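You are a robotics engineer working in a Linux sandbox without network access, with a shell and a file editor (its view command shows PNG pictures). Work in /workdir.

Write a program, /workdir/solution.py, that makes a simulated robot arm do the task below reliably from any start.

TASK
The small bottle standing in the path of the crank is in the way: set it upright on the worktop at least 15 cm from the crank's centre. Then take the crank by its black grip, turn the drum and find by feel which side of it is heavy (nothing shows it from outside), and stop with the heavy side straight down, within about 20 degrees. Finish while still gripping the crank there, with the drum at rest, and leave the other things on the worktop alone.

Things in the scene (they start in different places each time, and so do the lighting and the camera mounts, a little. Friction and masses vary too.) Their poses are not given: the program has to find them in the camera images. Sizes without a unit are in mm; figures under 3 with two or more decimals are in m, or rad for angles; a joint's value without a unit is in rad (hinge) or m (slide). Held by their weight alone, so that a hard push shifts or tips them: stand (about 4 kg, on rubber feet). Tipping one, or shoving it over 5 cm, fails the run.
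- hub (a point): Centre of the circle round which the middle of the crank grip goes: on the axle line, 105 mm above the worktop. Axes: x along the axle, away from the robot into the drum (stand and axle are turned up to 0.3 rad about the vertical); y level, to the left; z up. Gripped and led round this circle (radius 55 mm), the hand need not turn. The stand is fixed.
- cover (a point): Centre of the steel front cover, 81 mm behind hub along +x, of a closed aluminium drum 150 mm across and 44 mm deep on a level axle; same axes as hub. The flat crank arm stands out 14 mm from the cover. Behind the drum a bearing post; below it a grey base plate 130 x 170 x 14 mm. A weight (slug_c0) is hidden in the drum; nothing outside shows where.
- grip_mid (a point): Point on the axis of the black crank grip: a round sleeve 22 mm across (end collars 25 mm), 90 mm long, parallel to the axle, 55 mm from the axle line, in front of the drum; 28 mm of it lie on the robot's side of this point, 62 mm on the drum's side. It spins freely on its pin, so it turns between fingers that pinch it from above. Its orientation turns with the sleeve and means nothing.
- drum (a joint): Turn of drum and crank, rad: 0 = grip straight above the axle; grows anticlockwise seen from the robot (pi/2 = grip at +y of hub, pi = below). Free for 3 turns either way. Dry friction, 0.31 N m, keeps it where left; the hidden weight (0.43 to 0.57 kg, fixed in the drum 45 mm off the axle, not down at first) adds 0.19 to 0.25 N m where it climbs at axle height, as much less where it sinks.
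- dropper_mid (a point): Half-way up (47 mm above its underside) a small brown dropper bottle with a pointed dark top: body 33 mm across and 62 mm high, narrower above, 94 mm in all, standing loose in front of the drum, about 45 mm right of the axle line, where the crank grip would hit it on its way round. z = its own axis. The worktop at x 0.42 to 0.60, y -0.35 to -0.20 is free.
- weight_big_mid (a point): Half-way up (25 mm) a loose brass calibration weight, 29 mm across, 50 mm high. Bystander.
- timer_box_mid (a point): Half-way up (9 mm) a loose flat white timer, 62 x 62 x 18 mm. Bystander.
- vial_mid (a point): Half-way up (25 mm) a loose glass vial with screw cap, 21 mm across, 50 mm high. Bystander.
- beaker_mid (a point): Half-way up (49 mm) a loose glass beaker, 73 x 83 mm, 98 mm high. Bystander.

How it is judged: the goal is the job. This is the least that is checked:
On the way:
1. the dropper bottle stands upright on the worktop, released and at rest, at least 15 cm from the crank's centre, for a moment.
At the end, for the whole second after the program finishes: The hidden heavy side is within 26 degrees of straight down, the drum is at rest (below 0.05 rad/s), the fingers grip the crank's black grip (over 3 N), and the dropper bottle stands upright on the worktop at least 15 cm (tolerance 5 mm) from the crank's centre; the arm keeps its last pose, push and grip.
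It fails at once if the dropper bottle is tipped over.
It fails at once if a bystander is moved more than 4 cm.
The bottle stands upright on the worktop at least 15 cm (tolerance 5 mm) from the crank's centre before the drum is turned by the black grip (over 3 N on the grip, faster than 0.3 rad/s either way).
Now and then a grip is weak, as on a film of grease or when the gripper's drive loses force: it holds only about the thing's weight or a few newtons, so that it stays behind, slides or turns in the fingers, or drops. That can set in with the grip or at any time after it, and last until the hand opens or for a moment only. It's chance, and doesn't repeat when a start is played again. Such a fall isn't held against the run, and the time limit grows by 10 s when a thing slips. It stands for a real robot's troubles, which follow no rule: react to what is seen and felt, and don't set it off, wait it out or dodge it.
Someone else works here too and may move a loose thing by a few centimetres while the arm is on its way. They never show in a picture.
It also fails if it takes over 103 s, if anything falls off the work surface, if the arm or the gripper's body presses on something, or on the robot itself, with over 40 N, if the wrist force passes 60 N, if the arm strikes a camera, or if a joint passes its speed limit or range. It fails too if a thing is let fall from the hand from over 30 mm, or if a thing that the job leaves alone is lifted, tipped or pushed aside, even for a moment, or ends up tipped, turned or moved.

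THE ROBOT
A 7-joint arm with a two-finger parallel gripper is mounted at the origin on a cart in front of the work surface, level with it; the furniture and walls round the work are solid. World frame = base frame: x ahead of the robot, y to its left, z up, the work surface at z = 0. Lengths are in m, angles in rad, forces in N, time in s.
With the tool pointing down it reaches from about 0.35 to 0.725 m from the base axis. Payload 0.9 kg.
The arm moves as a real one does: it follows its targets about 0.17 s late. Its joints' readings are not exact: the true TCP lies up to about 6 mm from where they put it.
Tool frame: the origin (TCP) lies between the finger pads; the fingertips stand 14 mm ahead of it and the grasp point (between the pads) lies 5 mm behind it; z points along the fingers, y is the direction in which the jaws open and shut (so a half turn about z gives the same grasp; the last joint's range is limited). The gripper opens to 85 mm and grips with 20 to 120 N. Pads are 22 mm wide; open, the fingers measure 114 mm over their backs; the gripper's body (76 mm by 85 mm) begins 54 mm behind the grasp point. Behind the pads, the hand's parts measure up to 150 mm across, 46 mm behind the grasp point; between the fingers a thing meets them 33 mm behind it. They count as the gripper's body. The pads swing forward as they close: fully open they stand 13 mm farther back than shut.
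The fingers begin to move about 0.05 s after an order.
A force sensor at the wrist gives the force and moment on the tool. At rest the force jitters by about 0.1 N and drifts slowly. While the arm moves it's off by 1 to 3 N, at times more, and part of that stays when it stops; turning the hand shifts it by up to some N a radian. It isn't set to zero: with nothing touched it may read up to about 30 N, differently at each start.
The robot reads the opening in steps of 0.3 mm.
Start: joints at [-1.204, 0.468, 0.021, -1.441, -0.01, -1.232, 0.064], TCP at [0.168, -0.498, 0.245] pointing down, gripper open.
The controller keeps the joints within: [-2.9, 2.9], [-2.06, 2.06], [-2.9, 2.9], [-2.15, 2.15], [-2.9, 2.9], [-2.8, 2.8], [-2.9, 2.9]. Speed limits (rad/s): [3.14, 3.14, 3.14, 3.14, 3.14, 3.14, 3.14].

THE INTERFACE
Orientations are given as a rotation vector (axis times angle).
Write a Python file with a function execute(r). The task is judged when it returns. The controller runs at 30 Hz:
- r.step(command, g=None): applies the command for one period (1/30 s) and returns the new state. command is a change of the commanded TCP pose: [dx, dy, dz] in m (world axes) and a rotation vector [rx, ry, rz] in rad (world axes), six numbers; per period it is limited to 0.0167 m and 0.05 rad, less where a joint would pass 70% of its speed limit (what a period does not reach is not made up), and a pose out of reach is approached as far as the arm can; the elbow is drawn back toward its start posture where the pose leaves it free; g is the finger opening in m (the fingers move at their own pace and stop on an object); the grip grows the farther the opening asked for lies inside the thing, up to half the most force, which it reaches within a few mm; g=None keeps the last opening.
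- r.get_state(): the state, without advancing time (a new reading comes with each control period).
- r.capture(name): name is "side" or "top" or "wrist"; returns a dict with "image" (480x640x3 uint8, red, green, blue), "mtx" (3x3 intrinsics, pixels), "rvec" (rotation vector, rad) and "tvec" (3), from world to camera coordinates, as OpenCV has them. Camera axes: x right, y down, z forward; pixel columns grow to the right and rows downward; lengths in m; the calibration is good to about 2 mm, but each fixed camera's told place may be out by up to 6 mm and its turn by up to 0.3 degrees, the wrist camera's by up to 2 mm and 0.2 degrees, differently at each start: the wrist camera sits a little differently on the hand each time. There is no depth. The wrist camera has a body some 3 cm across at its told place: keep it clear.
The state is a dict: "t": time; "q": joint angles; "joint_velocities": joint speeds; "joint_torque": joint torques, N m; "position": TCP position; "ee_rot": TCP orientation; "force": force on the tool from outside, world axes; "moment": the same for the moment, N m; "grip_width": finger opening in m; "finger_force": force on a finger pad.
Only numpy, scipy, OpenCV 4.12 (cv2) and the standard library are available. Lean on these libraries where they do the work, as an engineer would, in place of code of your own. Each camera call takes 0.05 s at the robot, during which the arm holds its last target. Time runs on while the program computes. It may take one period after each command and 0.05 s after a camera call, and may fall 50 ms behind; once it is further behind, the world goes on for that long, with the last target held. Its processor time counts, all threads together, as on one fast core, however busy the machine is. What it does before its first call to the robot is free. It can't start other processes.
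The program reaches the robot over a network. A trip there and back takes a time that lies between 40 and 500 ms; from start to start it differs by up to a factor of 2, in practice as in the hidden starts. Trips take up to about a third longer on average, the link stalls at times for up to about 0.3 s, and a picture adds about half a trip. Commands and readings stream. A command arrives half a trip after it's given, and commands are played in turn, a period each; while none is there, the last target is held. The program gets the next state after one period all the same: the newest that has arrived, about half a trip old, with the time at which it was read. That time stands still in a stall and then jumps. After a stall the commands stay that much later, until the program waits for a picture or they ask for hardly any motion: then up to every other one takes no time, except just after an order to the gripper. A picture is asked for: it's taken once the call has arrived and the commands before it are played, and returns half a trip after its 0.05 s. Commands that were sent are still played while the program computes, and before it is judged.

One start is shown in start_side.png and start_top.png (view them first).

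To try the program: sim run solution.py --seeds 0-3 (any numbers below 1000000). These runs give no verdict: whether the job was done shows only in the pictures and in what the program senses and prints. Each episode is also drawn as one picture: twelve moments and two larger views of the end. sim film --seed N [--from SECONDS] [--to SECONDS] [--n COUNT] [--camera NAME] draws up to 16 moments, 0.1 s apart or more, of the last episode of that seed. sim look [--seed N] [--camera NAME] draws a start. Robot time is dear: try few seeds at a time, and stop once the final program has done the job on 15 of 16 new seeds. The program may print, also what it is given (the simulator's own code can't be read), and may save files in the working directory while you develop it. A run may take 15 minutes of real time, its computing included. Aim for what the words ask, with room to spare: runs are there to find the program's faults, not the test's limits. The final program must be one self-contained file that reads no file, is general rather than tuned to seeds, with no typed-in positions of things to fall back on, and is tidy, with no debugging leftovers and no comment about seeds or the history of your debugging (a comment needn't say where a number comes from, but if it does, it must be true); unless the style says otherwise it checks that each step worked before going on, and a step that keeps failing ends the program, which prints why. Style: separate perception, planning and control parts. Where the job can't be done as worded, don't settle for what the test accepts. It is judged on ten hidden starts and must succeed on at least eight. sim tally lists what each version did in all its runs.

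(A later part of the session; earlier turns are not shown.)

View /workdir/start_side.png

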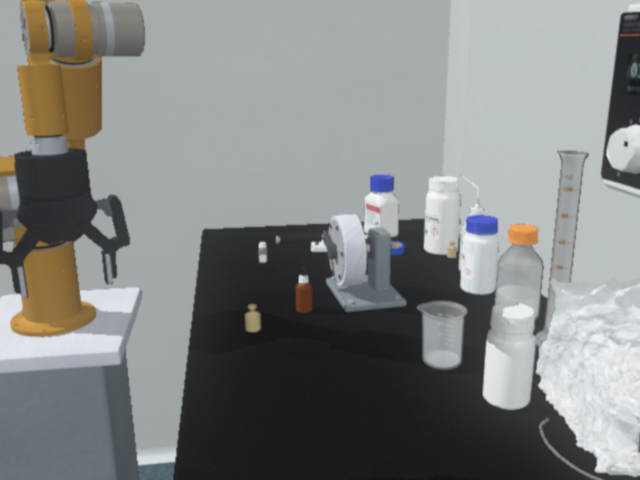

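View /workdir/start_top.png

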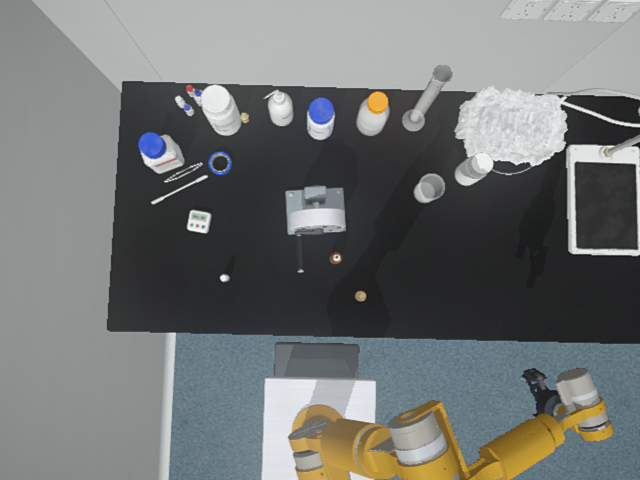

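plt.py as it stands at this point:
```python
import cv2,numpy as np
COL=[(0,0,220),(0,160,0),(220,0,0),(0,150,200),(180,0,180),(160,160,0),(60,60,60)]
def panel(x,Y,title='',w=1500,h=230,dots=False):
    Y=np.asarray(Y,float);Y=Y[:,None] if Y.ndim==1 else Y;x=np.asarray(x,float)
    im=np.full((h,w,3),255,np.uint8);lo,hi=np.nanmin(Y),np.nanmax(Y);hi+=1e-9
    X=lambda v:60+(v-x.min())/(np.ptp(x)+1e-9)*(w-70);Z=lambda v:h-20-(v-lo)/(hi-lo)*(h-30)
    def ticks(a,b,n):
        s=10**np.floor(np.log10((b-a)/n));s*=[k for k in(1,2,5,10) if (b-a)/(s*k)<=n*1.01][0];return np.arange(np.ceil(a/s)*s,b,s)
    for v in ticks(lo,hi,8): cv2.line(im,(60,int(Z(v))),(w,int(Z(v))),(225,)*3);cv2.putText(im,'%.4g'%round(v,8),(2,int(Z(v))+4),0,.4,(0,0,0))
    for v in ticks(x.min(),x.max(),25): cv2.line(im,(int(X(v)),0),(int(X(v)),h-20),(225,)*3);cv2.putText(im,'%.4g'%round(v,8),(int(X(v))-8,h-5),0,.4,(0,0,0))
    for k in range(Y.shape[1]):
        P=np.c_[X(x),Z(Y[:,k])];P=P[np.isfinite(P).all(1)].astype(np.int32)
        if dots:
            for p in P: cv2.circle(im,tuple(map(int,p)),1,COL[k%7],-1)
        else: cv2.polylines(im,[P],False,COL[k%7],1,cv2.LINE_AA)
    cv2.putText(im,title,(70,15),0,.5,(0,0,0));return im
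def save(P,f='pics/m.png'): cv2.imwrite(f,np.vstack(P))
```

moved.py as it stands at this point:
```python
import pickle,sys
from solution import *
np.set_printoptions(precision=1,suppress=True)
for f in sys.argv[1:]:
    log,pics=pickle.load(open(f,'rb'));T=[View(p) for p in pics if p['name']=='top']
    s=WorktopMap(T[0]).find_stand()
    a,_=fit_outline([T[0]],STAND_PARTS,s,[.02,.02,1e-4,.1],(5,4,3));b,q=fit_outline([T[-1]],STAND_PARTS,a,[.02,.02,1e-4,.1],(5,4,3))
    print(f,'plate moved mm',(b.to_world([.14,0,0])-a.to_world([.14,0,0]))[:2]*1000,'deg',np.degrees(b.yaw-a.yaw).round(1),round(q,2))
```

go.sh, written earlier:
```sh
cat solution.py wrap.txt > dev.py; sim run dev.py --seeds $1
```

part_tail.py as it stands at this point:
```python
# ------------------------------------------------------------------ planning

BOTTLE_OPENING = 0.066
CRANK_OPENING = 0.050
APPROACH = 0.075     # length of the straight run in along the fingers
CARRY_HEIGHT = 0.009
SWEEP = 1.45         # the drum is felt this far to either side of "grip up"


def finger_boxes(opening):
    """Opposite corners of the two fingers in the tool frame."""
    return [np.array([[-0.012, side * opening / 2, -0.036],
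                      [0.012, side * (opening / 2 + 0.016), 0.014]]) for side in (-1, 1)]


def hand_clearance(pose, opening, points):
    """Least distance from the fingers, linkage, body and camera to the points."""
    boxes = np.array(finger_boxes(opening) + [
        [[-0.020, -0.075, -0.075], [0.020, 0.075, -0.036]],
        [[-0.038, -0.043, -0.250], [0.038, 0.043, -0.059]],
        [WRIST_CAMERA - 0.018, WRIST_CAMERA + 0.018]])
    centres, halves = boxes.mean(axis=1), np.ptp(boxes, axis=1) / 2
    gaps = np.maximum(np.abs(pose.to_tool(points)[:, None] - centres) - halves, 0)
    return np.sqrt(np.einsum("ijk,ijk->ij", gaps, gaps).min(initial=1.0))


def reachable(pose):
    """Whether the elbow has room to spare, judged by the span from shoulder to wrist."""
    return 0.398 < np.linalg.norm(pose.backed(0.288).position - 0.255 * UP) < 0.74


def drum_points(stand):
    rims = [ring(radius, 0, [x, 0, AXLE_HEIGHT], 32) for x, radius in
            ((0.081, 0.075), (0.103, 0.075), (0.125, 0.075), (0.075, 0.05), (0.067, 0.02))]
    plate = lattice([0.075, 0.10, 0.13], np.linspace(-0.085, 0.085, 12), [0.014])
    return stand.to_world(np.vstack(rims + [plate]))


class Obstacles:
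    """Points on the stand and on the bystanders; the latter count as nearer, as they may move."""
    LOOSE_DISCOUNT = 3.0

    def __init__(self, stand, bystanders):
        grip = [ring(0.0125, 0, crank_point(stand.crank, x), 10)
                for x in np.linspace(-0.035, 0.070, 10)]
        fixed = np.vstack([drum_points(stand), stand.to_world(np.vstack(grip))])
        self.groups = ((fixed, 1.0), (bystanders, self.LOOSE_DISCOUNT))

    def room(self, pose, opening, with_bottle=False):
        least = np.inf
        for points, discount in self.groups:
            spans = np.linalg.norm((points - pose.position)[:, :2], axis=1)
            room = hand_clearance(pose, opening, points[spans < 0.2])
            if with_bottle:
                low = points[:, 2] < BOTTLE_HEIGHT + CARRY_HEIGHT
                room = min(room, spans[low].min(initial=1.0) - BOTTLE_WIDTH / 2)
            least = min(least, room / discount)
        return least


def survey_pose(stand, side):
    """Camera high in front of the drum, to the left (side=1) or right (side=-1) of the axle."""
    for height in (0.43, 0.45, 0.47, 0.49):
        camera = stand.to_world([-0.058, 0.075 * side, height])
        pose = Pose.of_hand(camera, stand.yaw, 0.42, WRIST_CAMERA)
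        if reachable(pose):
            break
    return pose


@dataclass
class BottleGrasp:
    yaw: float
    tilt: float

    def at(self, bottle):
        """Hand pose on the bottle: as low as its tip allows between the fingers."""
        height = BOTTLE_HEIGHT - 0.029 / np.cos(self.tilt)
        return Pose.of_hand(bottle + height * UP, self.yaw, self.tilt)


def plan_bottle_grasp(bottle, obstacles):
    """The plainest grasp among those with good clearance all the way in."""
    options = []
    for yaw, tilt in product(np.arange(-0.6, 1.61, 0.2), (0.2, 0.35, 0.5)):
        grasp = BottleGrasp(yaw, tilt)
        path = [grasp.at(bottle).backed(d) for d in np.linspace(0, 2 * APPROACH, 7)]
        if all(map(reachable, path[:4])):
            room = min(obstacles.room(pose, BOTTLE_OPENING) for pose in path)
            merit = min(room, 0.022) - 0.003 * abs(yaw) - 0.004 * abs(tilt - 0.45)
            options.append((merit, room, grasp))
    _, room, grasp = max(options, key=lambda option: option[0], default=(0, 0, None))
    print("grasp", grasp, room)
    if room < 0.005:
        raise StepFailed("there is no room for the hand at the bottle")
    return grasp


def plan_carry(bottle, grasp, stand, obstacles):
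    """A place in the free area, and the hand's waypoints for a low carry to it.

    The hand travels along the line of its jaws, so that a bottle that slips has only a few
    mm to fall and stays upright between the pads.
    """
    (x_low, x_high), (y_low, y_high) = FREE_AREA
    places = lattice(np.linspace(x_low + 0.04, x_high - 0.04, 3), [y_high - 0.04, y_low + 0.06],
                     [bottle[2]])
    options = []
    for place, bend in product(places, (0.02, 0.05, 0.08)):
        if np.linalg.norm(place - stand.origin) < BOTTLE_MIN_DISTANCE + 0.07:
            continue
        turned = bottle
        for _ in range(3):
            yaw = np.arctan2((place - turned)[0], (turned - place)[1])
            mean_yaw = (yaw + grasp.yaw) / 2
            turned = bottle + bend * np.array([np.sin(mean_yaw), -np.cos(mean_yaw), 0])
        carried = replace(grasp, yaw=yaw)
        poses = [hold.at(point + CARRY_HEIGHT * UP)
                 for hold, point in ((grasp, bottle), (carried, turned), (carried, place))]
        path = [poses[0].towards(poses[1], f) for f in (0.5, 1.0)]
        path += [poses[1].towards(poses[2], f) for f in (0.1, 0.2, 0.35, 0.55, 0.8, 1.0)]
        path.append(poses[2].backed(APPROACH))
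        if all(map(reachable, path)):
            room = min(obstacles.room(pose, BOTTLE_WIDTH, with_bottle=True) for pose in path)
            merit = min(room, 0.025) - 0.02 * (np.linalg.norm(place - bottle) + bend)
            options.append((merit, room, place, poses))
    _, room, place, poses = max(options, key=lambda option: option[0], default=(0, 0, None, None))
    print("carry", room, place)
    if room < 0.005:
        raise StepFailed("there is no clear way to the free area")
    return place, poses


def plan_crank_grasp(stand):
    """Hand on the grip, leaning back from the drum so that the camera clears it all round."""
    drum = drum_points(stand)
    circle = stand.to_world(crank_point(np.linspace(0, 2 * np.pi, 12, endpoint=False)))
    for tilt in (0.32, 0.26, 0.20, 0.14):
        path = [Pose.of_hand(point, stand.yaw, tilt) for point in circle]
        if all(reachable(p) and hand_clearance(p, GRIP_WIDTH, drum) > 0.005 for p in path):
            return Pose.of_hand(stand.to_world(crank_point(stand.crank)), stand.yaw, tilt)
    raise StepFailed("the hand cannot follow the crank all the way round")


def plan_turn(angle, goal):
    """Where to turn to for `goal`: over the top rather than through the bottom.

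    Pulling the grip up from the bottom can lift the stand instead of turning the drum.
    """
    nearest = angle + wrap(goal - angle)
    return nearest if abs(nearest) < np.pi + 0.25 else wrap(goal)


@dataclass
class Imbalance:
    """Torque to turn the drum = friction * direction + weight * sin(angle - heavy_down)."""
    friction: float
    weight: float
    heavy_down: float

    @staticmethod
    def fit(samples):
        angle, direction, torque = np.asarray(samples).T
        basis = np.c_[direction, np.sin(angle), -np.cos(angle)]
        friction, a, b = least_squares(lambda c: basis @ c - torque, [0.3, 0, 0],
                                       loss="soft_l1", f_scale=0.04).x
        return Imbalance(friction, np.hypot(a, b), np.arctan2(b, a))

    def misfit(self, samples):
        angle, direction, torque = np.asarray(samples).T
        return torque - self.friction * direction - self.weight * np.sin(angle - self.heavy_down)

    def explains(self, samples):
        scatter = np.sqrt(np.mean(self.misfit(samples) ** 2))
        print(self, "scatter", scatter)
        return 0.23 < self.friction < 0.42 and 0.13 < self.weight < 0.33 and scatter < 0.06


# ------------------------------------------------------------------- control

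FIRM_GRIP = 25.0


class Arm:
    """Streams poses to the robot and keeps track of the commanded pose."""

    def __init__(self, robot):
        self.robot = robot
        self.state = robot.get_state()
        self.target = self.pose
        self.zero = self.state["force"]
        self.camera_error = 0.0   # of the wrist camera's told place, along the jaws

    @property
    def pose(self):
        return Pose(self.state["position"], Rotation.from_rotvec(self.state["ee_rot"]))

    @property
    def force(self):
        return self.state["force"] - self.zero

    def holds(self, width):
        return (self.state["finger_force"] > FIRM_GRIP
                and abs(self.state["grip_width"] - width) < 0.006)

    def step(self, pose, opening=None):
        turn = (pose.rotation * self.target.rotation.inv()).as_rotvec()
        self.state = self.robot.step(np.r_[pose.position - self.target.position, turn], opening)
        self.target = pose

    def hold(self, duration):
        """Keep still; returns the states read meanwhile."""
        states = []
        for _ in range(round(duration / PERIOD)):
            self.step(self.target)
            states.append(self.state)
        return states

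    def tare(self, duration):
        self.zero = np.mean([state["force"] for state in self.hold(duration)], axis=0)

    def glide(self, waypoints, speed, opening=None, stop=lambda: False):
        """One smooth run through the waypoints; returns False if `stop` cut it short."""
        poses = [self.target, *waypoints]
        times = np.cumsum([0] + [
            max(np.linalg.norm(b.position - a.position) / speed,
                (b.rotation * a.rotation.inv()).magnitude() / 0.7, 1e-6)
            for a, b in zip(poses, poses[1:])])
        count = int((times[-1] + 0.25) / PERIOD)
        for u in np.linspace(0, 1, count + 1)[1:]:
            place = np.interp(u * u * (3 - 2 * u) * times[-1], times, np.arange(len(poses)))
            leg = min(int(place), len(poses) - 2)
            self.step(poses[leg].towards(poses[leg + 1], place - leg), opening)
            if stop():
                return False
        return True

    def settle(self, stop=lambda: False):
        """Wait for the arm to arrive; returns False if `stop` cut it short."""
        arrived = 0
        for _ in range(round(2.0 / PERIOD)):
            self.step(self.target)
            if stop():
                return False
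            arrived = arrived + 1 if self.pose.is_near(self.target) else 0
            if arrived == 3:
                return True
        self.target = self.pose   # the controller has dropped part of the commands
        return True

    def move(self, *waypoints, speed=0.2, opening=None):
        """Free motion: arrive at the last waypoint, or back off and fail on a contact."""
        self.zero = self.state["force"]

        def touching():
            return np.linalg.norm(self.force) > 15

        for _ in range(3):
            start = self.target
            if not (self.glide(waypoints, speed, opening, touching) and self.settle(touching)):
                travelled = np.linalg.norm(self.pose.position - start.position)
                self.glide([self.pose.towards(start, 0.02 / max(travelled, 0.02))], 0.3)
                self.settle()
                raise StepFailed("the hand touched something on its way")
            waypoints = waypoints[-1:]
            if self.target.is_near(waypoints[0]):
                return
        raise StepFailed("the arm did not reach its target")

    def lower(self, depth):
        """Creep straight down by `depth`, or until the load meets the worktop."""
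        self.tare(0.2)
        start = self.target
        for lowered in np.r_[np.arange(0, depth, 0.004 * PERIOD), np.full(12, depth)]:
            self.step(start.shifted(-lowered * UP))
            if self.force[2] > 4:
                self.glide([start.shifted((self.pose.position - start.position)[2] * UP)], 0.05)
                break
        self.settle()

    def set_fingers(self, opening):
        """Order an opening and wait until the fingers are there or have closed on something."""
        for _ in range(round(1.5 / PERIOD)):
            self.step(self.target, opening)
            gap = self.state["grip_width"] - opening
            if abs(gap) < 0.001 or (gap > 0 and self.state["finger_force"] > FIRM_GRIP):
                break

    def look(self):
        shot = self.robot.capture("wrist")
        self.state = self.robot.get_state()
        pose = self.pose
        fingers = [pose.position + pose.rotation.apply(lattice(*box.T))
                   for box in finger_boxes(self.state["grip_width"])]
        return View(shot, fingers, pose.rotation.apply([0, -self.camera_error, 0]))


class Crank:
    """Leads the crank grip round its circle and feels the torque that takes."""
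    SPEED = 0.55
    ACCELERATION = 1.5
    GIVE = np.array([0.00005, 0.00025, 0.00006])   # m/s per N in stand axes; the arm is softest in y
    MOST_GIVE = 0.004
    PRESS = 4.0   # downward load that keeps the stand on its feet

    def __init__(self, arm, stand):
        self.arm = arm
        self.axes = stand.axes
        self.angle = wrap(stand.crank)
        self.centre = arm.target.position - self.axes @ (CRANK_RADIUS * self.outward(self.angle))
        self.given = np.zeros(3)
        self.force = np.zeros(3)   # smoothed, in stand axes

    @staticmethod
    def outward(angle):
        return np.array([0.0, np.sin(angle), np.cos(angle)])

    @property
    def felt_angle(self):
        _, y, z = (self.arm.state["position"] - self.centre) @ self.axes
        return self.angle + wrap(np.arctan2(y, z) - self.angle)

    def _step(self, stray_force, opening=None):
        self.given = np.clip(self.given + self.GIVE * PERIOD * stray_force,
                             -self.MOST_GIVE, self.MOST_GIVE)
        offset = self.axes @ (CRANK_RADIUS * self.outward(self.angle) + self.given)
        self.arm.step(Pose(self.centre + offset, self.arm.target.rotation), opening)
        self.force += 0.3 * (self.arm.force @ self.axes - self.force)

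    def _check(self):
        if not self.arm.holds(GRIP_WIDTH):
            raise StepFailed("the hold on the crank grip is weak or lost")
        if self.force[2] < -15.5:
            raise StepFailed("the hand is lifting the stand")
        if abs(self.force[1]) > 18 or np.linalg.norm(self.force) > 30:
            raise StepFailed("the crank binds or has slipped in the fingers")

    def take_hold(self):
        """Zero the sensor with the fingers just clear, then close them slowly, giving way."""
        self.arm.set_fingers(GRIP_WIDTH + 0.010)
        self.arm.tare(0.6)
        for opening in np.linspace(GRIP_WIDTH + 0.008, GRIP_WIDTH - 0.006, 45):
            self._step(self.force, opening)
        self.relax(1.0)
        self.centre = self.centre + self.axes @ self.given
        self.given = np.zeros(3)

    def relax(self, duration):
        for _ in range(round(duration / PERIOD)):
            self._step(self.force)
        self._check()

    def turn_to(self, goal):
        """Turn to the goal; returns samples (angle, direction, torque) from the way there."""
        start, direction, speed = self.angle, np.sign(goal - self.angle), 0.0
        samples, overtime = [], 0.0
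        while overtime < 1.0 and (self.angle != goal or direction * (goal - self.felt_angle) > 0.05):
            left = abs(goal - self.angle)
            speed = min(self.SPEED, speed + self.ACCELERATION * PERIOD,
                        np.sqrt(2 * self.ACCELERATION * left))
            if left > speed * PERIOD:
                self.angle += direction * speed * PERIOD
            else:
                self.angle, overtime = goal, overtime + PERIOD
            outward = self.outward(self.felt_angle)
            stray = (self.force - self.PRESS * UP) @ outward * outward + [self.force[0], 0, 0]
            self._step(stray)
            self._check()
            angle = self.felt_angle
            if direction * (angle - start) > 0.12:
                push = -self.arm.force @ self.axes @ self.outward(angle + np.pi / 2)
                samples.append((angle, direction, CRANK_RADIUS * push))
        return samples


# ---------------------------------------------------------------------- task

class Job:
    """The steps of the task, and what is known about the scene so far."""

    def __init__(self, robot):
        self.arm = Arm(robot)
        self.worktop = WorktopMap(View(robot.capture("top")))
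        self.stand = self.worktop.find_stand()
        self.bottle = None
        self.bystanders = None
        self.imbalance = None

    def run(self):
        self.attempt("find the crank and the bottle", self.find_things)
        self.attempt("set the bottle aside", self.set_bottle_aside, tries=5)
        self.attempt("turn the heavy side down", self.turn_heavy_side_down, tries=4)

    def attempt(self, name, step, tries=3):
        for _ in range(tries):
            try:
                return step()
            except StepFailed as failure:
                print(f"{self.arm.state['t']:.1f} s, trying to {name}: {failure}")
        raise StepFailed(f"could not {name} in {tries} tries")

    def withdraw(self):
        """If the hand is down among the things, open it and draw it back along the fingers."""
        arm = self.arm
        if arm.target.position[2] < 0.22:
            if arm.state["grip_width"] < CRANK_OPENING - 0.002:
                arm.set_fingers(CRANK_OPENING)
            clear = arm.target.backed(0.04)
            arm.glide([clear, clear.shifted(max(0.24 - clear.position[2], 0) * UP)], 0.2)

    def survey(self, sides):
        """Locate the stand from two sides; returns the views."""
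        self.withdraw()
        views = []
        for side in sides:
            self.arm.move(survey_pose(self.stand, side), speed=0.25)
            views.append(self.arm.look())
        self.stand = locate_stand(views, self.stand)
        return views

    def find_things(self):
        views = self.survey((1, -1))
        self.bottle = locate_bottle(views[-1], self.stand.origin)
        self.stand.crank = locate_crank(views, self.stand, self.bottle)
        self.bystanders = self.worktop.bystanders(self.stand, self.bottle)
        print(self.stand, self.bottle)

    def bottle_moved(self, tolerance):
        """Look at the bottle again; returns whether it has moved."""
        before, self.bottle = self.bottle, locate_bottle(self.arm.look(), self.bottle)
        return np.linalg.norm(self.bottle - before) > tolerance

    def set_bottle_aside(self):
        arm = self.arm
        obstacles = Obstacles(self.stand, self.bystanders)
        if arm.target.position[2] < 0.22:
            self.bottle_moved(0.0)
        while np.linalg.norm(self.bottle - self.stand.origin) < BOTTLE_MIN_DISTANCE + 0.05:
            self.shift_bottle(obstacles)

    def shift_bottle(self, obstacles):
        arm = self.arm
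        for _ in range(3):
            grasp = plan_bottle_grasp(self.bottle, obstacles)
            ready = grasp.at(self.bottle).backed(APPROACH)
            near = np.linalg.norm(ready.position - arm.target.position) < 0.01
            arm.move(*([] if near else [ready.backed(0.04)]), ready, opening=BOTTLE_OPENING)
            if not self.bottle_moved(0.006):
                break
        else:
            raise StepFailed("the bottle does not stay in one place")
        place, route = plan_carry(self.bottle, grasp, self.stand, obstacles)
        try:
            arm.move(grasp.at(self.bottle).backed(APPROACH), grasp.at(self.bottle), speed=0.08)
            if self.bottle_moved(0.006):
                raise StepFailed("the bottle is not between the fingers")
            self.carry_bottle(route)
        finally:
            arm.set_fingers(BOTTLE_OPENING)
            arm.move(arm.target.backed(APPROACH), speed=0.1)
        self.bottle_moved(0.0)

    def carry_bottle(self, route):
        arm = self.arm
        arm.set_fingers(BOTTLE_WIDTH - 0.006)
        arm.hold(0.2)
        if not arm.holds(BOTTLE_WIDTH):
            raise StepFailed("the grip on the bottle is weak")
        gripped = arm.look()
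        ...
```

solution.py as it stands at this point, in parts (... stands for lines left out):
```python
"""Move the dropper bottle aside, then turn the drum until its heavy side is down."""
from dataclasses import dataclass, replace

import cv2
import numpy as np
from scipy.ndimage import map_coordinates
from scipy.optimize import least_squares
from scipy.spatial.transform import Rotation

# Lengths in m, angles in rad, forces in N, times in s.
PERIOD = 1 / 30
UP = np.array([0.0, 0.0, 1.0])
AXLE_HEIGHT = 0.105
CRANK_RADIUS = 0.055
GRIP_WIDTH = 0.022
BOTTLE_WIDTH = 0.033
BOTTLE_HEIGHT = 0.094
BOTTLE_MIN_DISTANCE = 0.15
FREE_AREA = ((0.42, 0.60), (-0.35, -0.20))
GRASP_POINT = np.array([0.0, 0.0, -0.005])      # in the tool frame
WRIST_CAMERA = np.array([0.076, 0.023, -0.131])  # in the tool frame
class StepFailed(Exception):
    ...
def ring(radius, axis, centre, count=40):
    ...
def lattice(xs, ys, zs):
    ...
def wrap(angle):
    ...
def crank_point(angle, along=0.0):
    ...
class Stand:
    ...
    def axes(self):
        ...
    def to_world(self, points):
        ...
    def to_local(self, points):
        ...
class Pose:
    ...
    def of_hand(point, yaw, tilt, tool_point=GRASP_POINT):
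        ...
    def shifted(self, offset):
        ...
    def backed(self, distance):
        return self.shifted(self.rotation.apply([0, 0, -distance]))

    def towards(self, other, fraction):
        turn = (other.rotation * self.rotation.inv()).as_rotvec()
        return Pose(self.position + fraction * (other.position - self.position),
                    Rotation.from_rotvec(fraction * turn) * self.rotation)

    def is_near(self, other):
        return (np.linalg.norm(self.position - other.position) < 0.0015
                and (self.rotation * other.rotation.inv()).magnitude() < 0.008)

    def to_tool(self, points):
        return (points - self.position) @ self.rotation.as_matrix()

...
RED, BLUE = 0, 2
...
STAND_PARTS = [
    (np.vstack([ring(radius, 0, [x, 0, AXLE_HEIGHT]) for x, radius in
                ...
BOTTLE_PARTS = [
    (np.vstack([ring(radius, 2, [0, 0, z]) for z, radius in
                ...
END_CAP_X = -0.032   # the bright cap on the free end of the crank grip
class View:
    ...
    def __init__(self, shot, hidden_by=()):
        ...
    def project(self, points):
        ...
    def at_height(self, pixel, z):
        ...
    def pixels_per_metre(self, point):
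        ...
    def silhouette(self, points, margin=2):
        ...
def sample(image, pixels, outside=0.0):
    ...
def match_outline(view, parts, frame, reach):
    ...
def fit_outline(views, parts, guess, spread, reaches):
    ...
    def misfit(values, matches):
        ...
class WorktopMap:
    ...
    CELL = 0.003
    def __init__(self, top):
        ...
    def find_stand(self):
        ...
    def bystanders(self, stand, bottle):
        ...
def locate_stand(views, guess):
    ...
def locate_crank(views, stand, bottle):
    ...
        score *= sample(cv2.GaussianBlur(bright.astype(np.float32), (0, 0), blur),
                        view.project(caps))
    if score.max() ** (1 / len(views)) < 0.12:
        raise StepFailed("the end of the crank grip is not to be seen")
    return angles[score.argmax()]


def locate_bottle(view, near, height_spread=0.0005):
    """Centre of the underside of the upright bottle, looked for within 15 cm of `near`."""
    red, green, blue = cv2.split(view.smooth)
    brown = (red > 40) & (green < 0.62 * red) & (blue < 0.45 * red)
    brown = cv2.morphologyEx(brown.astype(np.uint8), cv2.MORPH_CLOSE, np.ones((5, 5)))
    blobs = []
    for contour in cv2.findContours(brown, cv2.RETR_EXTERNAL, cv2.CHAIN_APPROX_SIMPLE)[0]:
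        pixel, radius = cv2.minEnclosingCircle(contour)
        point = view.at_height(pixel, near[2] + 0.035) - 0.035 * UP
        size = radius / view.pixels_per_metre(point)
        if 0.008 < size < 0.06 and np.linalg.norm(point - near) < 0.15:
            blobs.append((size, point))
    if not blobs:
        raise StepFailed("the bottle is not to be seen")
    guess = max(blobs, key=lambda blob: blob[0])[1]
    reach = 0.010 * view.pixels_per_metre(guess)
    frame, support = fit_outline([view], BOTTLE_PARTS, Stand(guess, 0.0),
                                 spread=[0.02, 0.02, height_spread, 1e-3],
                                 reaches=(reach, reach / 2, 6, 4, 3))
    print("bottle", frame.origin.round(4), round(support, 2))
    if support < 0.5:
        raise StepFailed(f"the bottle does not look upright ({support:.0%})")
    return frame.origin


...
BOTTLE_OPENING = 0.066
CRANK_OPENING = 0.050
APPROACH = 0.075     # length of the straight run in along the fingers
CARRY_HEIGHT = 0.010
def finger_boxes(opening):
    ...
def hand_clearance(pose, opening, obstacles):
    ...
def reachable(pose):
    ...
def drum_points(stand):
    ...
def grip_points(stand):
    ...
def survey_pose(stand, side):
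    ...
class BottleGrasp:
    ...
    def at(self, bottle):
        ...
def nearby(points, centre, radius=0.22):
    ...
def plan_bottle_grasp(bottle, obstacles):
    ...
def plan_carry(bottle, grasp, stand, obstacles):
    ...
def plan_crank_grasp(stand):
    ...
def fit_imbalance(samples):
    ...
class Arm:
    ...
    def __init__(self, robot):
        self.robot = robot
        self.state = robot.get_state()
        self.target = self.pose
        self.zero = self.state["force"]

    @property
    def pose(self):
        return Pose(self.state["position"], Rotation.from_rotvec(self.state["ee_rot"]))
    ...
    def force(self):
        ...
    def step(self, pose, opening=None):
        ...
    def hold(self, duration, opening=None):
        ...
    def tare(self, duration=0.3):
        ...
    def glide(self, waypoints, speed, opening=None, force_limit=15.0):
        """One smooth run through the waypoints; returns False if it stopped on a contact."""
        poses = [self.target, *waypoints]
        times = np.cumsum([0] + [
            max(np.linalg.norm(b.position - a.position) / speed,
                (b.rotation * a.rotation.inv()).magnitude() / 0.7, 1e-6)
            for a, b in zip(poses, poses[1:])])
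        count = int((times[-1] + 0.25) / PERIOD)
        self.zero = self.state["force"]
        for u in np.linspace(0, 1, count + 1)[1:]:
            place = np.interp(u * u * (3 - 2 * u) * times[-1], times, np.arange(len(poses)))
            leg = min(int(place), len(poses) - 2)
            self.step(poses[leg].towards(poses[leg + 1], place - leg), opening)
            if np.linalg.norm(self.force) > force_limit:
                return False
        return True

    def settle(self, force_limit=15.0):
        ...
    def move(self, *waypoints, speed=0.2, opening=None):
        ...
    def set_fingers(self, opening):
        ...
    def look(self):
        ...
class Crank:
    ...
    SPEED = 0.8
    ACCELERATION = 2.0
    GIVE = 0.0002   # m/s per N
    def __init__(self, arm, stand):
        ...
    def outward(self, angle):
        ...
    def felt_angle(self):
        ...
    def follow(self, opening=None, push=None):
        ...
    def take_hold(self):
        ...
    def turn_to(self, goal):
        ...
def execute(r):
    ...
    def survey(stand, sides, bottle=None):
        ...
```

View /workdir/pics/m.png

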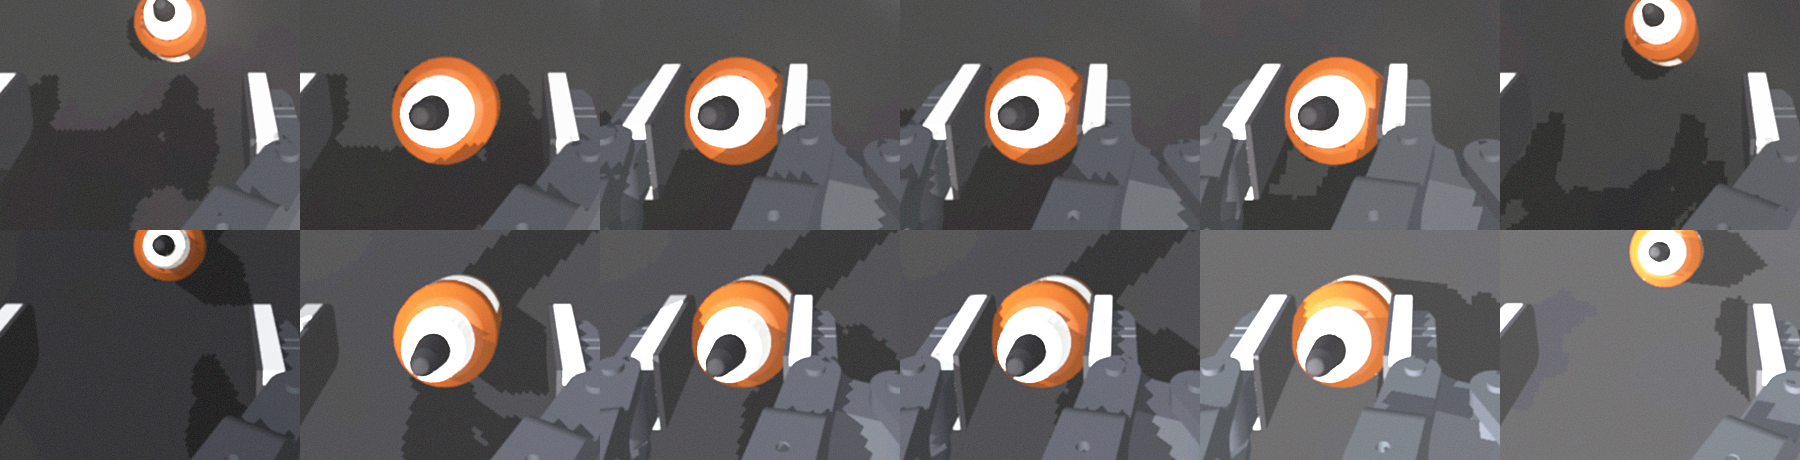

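```bash
cd /workdir; python3 - <<'E'
head=open('part_head.py').read();tail=open('part_tail.py').read()
head=head.replace("from dataclasses import dataclass, replace\n","from dataclasses import dataclass, replace\nfrom itertools import product\n")
head=head.replace("(green < 0.62 * red) & (blue < 0.45 * red)","(green < 0.75 * red) & (blue < 0.48 * red)")
head=head.replace("near, height_spread=0.0005):","near, least_support=0.5):").replace("height_spread, 1e-3]","0.0005, 1e-3]").replace("if support < 0.5:\n","if support < least_support:\n")
head+='''def grip_end_row(view, grip_mid, axle):
    """Picture row of the held crank grip's far end; it changes if the grip slides in the hand."""
    u, v = np.round(view.project(grip_mid + 0.062 * axle + 0.0125 * UP)).astype(int)
    column = np.log(view.smooth[v - 30:v + 30, u - 6:u + 7].mean(axis=(1, 2)) + 10)
    return v - 30 + np.argmax(column[:-4] - column[4:])


'''
tail=tail[:tail.index("    def bottle_moved(")]+'''    def look_at_bottle(self, least_support=0.5):
        """Update the bottle's place from the wrist camera; returns how far it has changed."""
        before = self.bottle
        self.bottle = locate_bottle(self.arm.look(), before, least_support)
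        return np.linalg.norm(self.bottle - before)

    @property
    def bottle_is_aside(self):
        return np.linalg.norm(self.bottle - self.stand.origin) > BOTTLE_MIN_DISTANCE + 0.06

    def set_bottle_aside(self):
        arm = self.arm
        if not self.bottle_is_aside:
            obstacles = Obstacles(self.stand, self.bystanders)
            grasp = self.approach_bottle(obstacles)
            try:
                arm.move(grasp.at(self.bottle).backed(APPROACH), grasp.at(self.bottle), speed=0.09)
                if self.look_at_bottle(least_support=0.3) > 0.005:
                    raise StepFailed("the bottle is not between the fingers")
                self.carry_bottle(plan_carry(self.bottle, grasp, self.stand, obstacles))
            finally:
                arm.set_fingers(BOTTLE_OPENING)
                arm.move(arm.target.backed(APPROACH), speed=0.12)
        self.look_at_bottle()
        if not self.bottle_is_aside:
            raise StepFailed("the bottle is still too near the crank")

    def approach_bottle(self, obstacles):
        """Bring the open hand in line with the bottle, following it if it has been moved."""
        arm = self.arm
        for _ in range(3):
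            grasp = plan_bottle_grasp(self.bottle, obstacles)
            ready = grasp.at(self.bottle).backed(APPROACH)
            if not ready.is_near(arm.target, distance=0.008):
                way_out = [arm.target.backed(APPROACH)] if arm.is_low else []
                arm.move(*way_out, ready.backed(APPROACH), ready, opening=BOTTLE_OPENING)
            if self.look_at_bottle() < 0.006:
                return grasp
        raise StepFailed("the bottle does not stay in one place")

    def carry_bottle(self, route):
        """Grip the bottle, carry it and set it down; on trouble, set it down where it is."""
        arm = self.arm
        arm.set_fingers(BOTTLE_WIDTH - 0.006)
        arm.hold(0.15)
        gripped = arm.look()
        if not arm.holds(BOTTLE_WIDTH):
            raise StepFailed("the grip on the bottle is weak")
        # The closed jaws have centred the bottle, so any offset seen now is the camera's.
        self.bottle = locate_bottle(gripped, self.bottle, least_support=0.3)
        offset = arm.pose.to_tool(self.bottle)[1]
        arm.camera_error = np.clip(arm.camera_error + offset, -0.004, 0.004)

        def trouble():
            return not arm.holds(BOTTLE_WIDTH) or arm.is_touching

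        lift = arm.target.shifted(CARRY_HEIGHT * UP)
        arm.tare(PERIOD)
        try:
            if (not (arm.glide([lift], 0.03, stop=trouble) and arm.settle(trouble))
                    or slipped_in_hand(gripped, arm.look(), self.bottle)):
                raise StepFailed("the bottle slipped as it was lifted")
            if not (arm.glide(route, 0.11, stop=trouble) and arm.settle(trouble)):
                raise StepFailed("the bottle slipped or touched something on the way")
        finally:
            arm.settle()
            arm.lower(arm.target.position[2] - lift.position[2] + CARRY_HEIGHT)
            self.bottle = np.r_[arm.target.grasp_point[:2], self.bottle[2]]

    def turn_heavy_side_down(self):
        arm = self.arm
        views = self.survey((-1, 1))
        self.stand.crank = locate_crank(views, self.stand, self.bottle)
        print(self.stand, arm.camera_error, arm.state["t"])
        pose = plan_crank_grasp(self.stand)
        arm.move(pose.backed(APPROACH), opening=CRANK_OPENING)
        arm.move(pose, speed=0.09)
        crank = Crank(arm, self.stand)
        crank.take_hold()

        if self.imbalance is None:
            first = -SWEEP if crank.angle > 0 else SWEEP
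            samples = crank.turn_to(first) + crank.turn_to(-first)
            crank.check_seat()
            imbalance = Imbalance.fit(samples)
            if not (imbalance.is_plausible and imbalance.explains(samples)):
                raise StepFailed("the torque felt is not that of friction and a hidden weight")
            self.imbalance = imbalance

        last = crank.turn_to(plan_turn(crank.angle, self.imbalance.heavy_down))
        crank.relax(1.0)
        crank.check_seat()
        if len(last) > 10 and not self.imbalance.explains(last):
            self.imbalance = None
            raise StepFailed("the torque on the last stretch was not as expected")
        error = wrap(crank.felt_angle - self.imbalance.heavy_down)
        if abs(error) > 0.12:
            raise StepFailed("the crank has stopped short of its goal")
        print(f"{arm.state['t']:.1f} s: holding the crank at {np.degrees(wrap(crank.felt_angle)):.0f} deg, "
              f"{abs(np.degrees(error)):.0f} deg from where the heavy side was felt to be down "
              f"(weight {self.imbalance.weight:.2f} N m, friction {self.imbalance.friction:.2f} N m)")


def execute(r):
    try:
        Job(r).run()
    except StepFailed as failure:
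        print(f"Stopped: {failure}")
'''
head=head.replace('''    def is_near(self, other):
        return (np.linalg.norm(self.position - other.position) < 0.0015''','''    @property
    def grasp_point(self):
        return self.position + self.rotation.apply(GRASP_POINT)

    def is_near(self, other, distance=0.0015):
        return (np.linalg.norm(self.position - other.position) < distance''')
tail=tail.replace('''    def holds(self, width):''','''    @property
    def is_touching(self):
        return np.linalg.norm(self.force) > 15

    @property
    def is_low(self):
        """Whether the fingers are down among the things on the worktop."""
        return self.target.position[2] < 0.22

    def holds(self, width):''')
tail=tail.replace('''        self.zero = self.state["force"]

        def touching():
            return np.linalg.norm(self.force) > 15
''','''        self.zero = self.state["force"]

        def touching():
            return self.is_touching
''').replace("        if arm.target.position[2] < 0.22:\n            if arm.state","        if arm.is_low:\n            if arm.state")
tail=tail.replace('''"""A place in the free area, and the hand's waypoints for a low carry to it.''','''"""The hand's waypoints for a low carry to a place in the free area.''').replace("    return place, poses\n","    return poses[1:]\n")
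tail=tail.replace('''    def misfit(self, samples):
        angle, direction, torque = np.asarray(samples).T
        return torque - self.friction * direction - self.weight * np.sin(angle - self.heavy_down)

    def explains(self, samples):
        scatter = np.sqrt(np.mean(self.misfit(samples) ** 2))
        print(self, "scatter", scatter)
        return 0.23 < self.friction < 0.42 and 0.13 < self.weight < 0.33 and scatter < 0.06
''','''    @property
    def is_plausible(self):
        return 0.23 < self.friction < 0.42 and 0.13 < self.weight < 0.33

    def explains(self, samples):
        angle, direction, torque = np.asarray(samples).T
        misfit = torque - self.friction * direction - self.weight * np.sin(angle - self.heavy_down)
        print(self, "scatter", np.sqrt(np.mean(misfit ** 2)))
        return np.sqrt(np.mean(misfit ** 2)) < 0.07
''')
tail=tail.replace('''        self.given = np.zeros(3)

    def relax(''','''        self.given = np.zeros(3)
        self.seat = self._seat_seen()

    def _seat_seen(self):
        view = self.arm.look()
        return grip_end_row(view, self.arm.pose.grasp_point, self.axes[:, 0])

    def check_seat(self):
        seen = self._seat_seen()
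        print("seat", seen - self.seat)
        if abs(seen - self.seat) > 6:
            raise StepFailed("the crank grip has slid in the fingers")
        self._check()

    def relax(''').replace('''# smoothed, in stand axes
''','''# smoothed, in stand axes
        self.seat = None
''')
open('solution.py','w').write(head+tail)
E
cat > multi.py <<'E'
import pickle,sys,numpy as np
from plt import *
P=[]
for f in sys.argv[1:]:
    log,pics=pickle.load(open(f,'rb'))
    C=[l for l in log if 'centre' in l and 'angle' in l]
    if not C: continue
    A=lambda k,L=C:np.array([l[k] for l in L])
    t=A('t');o=A('position')-A('centre');B=C[-1]['axes'];o=o@B;F=(A('force')-A('zero'))@B;th=np.unwrap(np.arctan2(o[:,1],o[:,2]))
    Fr=F[:,1]*np.sin(th)+F[:,2]*np.cos(th);Ft=F[:,1]*np.cos(th)-F[:,2]*np.sin(th)
    P.append(np.hstack([panel(t,np.c_[Fr,Ft,F[:,0],F[:,2],th*3,A('finger_force')/10],f+' r t x z 3th ff/10',w=1100),panel(t,np.c_[A('given')*1000,np.hypot(o[:,1],o[:,2])*1000-55,o[:,0]*1000],'given, radius, x',w=700)]))
save(P)
E
sed -i 's/left=o.left,/left=o.axes[:,1], axes=o.axes, given=o.given.copy(),/' wrap.txt
sed -i "s/name = 'data/name = 'data/" wrap.txt
sh go.sh 0-3; python3 moved.py $(ls -tr data/r_*|tail -4); python3 multi.py $(ls -tr data/r_*|tail -4)
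```

View /workdir/pics/m.png

```text
seed 0: ran (56.21 s, 0.33 s of it while the program computed)
  peaks (forces smoothed over 0.04 s; joint_speed as a share of its limit): {'wrist_N': 15.34, 'joint_speed': 0.66}
  printed:
    Stand(origin=array([ 0.543147  ,  0.04385961, -0.00186733]), yaw=np.float64(-0.2867945686843895), crank=np.float64(1.0122909661567112)) [ 0.53383348  0.00714951 -0.00194131]
    grasp BottleGrasp(yaw=np.float64(0.4), tilt=0.5) 0.028806031577746104
    carry 0.02787876768501228 [ 0.51      -0.24      -0.0016702]
    14.9 s, trying to set the bottle aside: the grip on the bottle is weak
    grasp BottleGrasp(yaw=np.float64(0.4), tilt=0.5) 0.027111956693042828
    carry 0.027969929596341304 [ 0.51       -0.24       -0.00151355]
    in hand 1.0 [0 0]
    Stand(origin=array([ 0.5431346 ,  0.04379611, -0.00195136]), yaw=np.float64(-0.2876332085286023), crank=np.float64(1.0210176124166832)) -0.00012175943488532404 32.8667
    seat 0
    Imbalance(friction=np.float64(0.3202559745440254), weight=np.float64(0.23359034847645938), heavy_down=np.float64(2.3026775924323557)) scatter 0.02070169376858174
    seat 0
    Imbalance(friction=np.float64(0.3202559745440254), weight=np.float64(0.23359034847645938), heavy_down=np.float64(2.3026775924323557)) scatter 0.027899937587829274
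    54.3 s: holding the crank at 130 deg, 2 deg from where the heavy side was felt to be down (weight 0.23 N m, friction 0.32 N m)
    data/r_216788425.pkl
seed 1: ran (51.86 s, 0.31 s of it while the program computed)
  peaks (forces smoothed over 0.04 s; joint_speed as a share of its limit): {'wrist_N': 14.22, 'joint_speed': 0.54}
  printed:
    Stand(origin=array([ 0.53034495,  0.11209423, -0.00168697]), yaw=np.float64(0.27475653861332544), crank=np.float64(0.9861110273767961)) [ 0.53533296  0.06684622 -0.00183285]
    grasp BottleGrasp(yaw=np.float64(0.8000000000000002), tilt=0.5) 0.028150933166395185
    carry 0.030764956830133916 [ 0.56       -0.24       -0.00167079]
    in hand 1.0 [0 0]
    Stand(origin=array([ 0.53107111,  0.11023932, -0.00148929]), yaw=np.float64(0.2737936627175382), crank=np.float64(0.9861110273767961)) -0.0020452066433446253 25.1
    seat 0
    Imbalance(friction=np.float64(0.3132367176205057), weight=np.float64(0.2521973475378784), heavy_down=np.float64(-0.20167102280643634)) scatter 0.019205677854024366
    seat -1
    Imbalance(friction=np.float64(0.3132367176205057), weight=np.float64(0.2521973475378784), heavy_down=np.float64(-0.20167102280643634)) scatter 0.017099609377645552
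    50.1 s: holding the crank at -7 deg, 4 deg from where the heavy side was felt to be down (weight 0.25 N m, friction 0.31 N m)
    data/r_216785574.pkl
seed 2: ran (102.03 s, 0.52 s of it while the program computed)
  peaks (forces smoothed over 0.04 s; joint_speed as a share of its limit): {'wrist_N': 36.42, 'joint_speed': 0.55}
  printed:
    Stand(origin=array([ 0.50878643,  0.04376274, -0.00258038]), yaw=np.float64(-0.24882905426965818), crank=np.float64(0.7679448708775052)) [ 0.49603717  0.00450415 -0.00260685]
    grasp BottleGrasp(yaw=np.float64(0.6000000000000002), tilt=0.35) 0.02474306200738483
    carry 0.024373595425349837 [ 0.51      -0.24      -0.0026934]
    13.3 s, trying to set the bottle aside: the grip on the bottle is weak
    grasp BottleGrasp(yaw=np.float64(0.6000000000000002), tilt=0.35) 0.02288216241330121
    carry 0.024475824568253313 [ 0.51       -0.24       -0.00270855]
    in hand 1.0 [0 0]
    Stand(origin=array([ 0.50921604,  0.04337831, -0.00207329]), yaw=np.float64(-0.25332284016045997), crank=np.float64(0.7592182246175336)) -0.0006761286443656962 30.5583
    45.9 s, trying to turn the heavy side down: the crank binds or has slipped in the fingers
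    Stand(origin=array([ 0.50804624,  0.04777006, -0.00193616]), yaw=np.float64(-0.2756739964900836), crank=np.float64(0.2617993877991496)) -0.0006761286443656962 50.4167
    64.0 s, trying to turn the heavy side down: the crank binds or has slipped in the fingers
    Stand(origin=array([ 0.50712392,  0.05237556, -0.00193691]), yaw=np.float64(-0.30009570822104237), crank=np.float64(0.253072741539178)) -0.0006761286443656962 68.3083
    81.9 s, trying to turn the heavy side down: the crank binds or has slipped in the fingers
    Stand(origin=array([ 0.50622123,  0.05705781, -0.00195734]), yaw=np.float64(-0.3243402736059056), crank=np.float64(0.20943951023931984)) -0.0006761286443656962 86.375
    100.0 s, trying to turn the heavy side down: the crank binds or has slipped in the fingers
    Stopped: could not turn the heavy side down in 4 tries
    data/r_216839582.pkl
seed 3: ran (54.4 s, 0.37 s of it while the program computed)
  peaks (forces smoothed over 0.04 s; joint_speed as a share of its limit): {'wrist_N': 20.48, 'joint_speed': 0.37}
  printed:
    Stand(origin=array([4.89133593e-01, 1.12860485e-03, 8.45996940e-05]), yaw=np.float64(0.05364058776444376), crank=np.float64(1.1344640137963147)) [ 4.79839054e-01 -4.44632422e-02 -1.28836098e-05]
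    grasp BottleGrasp(yaw=np.float64(0.8000000000000002), tilt=0.2) 0.019571779923335798
    carry 0.0216794191472329 [ 0.56       -0.24       -0.00228694]
    16.6 s, trying to set the bottle aside: the bottle slipped as it was lifted
    grasp BottleGrasp(yaw=np.float64(0.6000000000000002), tilt=0.35) 0.0181296221210727
    carry 0.018343039660183625 [ 5.60000000e-01 -2.40000000e-01 -8.90503959e-05]
    27.0 s, trying to set the bottle aside: the bottle slipped as it was lifted
    grasp BottleGrasp(yaw=np.float64(0.6000000000000002), tilt=0.35) 0.018455299337064558
    carry 0.01842496713442199 [ 5.60000000e-01 -2.40000000e-01  9.36251848e-05]
    35.5 s, trying to set the bottle aside: the bottle slipped as it was lifted
    grasp BottleGrasp(yaw=np.float64(0.6000000000000002), tilt=0.35) 0.018523933272194766
    carry 0.018452263193271222 [ 5.60000000e-01 -2.40000000e-01 -6.52596769e-05]
    44.0 s, trying to set the bottle aside: the bottle slipped as it was lifted
    grasp BottleGrasp(yaw=np.float64(0.6000000000000002), tilt=0.35) 0.01856073242383721
    carry 0.01852607249369837 [ 5.6000000e-01 -2.4000000e-01  1.5702346e-04]
    52.5 s, trying to set the bottle aside: the bottle slipped as it was lifted
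    Stopped: could not set the bottle aside in 5 tries
    data/r_216796048.pkl
seed 0 drawn, picture: /workdir/pics/film_13_0.png
seed 1 drawn, picture: /workdir/pics/film_13_1.png
seed 2 drawn, picture: /workdir/pics/film_13_2.png
seed 3 drawn, picture: /workdir/pics/film_13_3.png
4 run
data/r_216785574.pkl plate moved mm [-1.1  0.2] deg -0.7 0.75
data/r_216788425.pkl plate moved mm [-0.1  0.1] deg -0.2 1.0
data/r_216796048.pkl plate moved mm [-0.1 -0. ] deg 0.1 0.96
data/r_216839582.pkl plate moved mm [-7.4  5.3] deg -5.1 0.96
```

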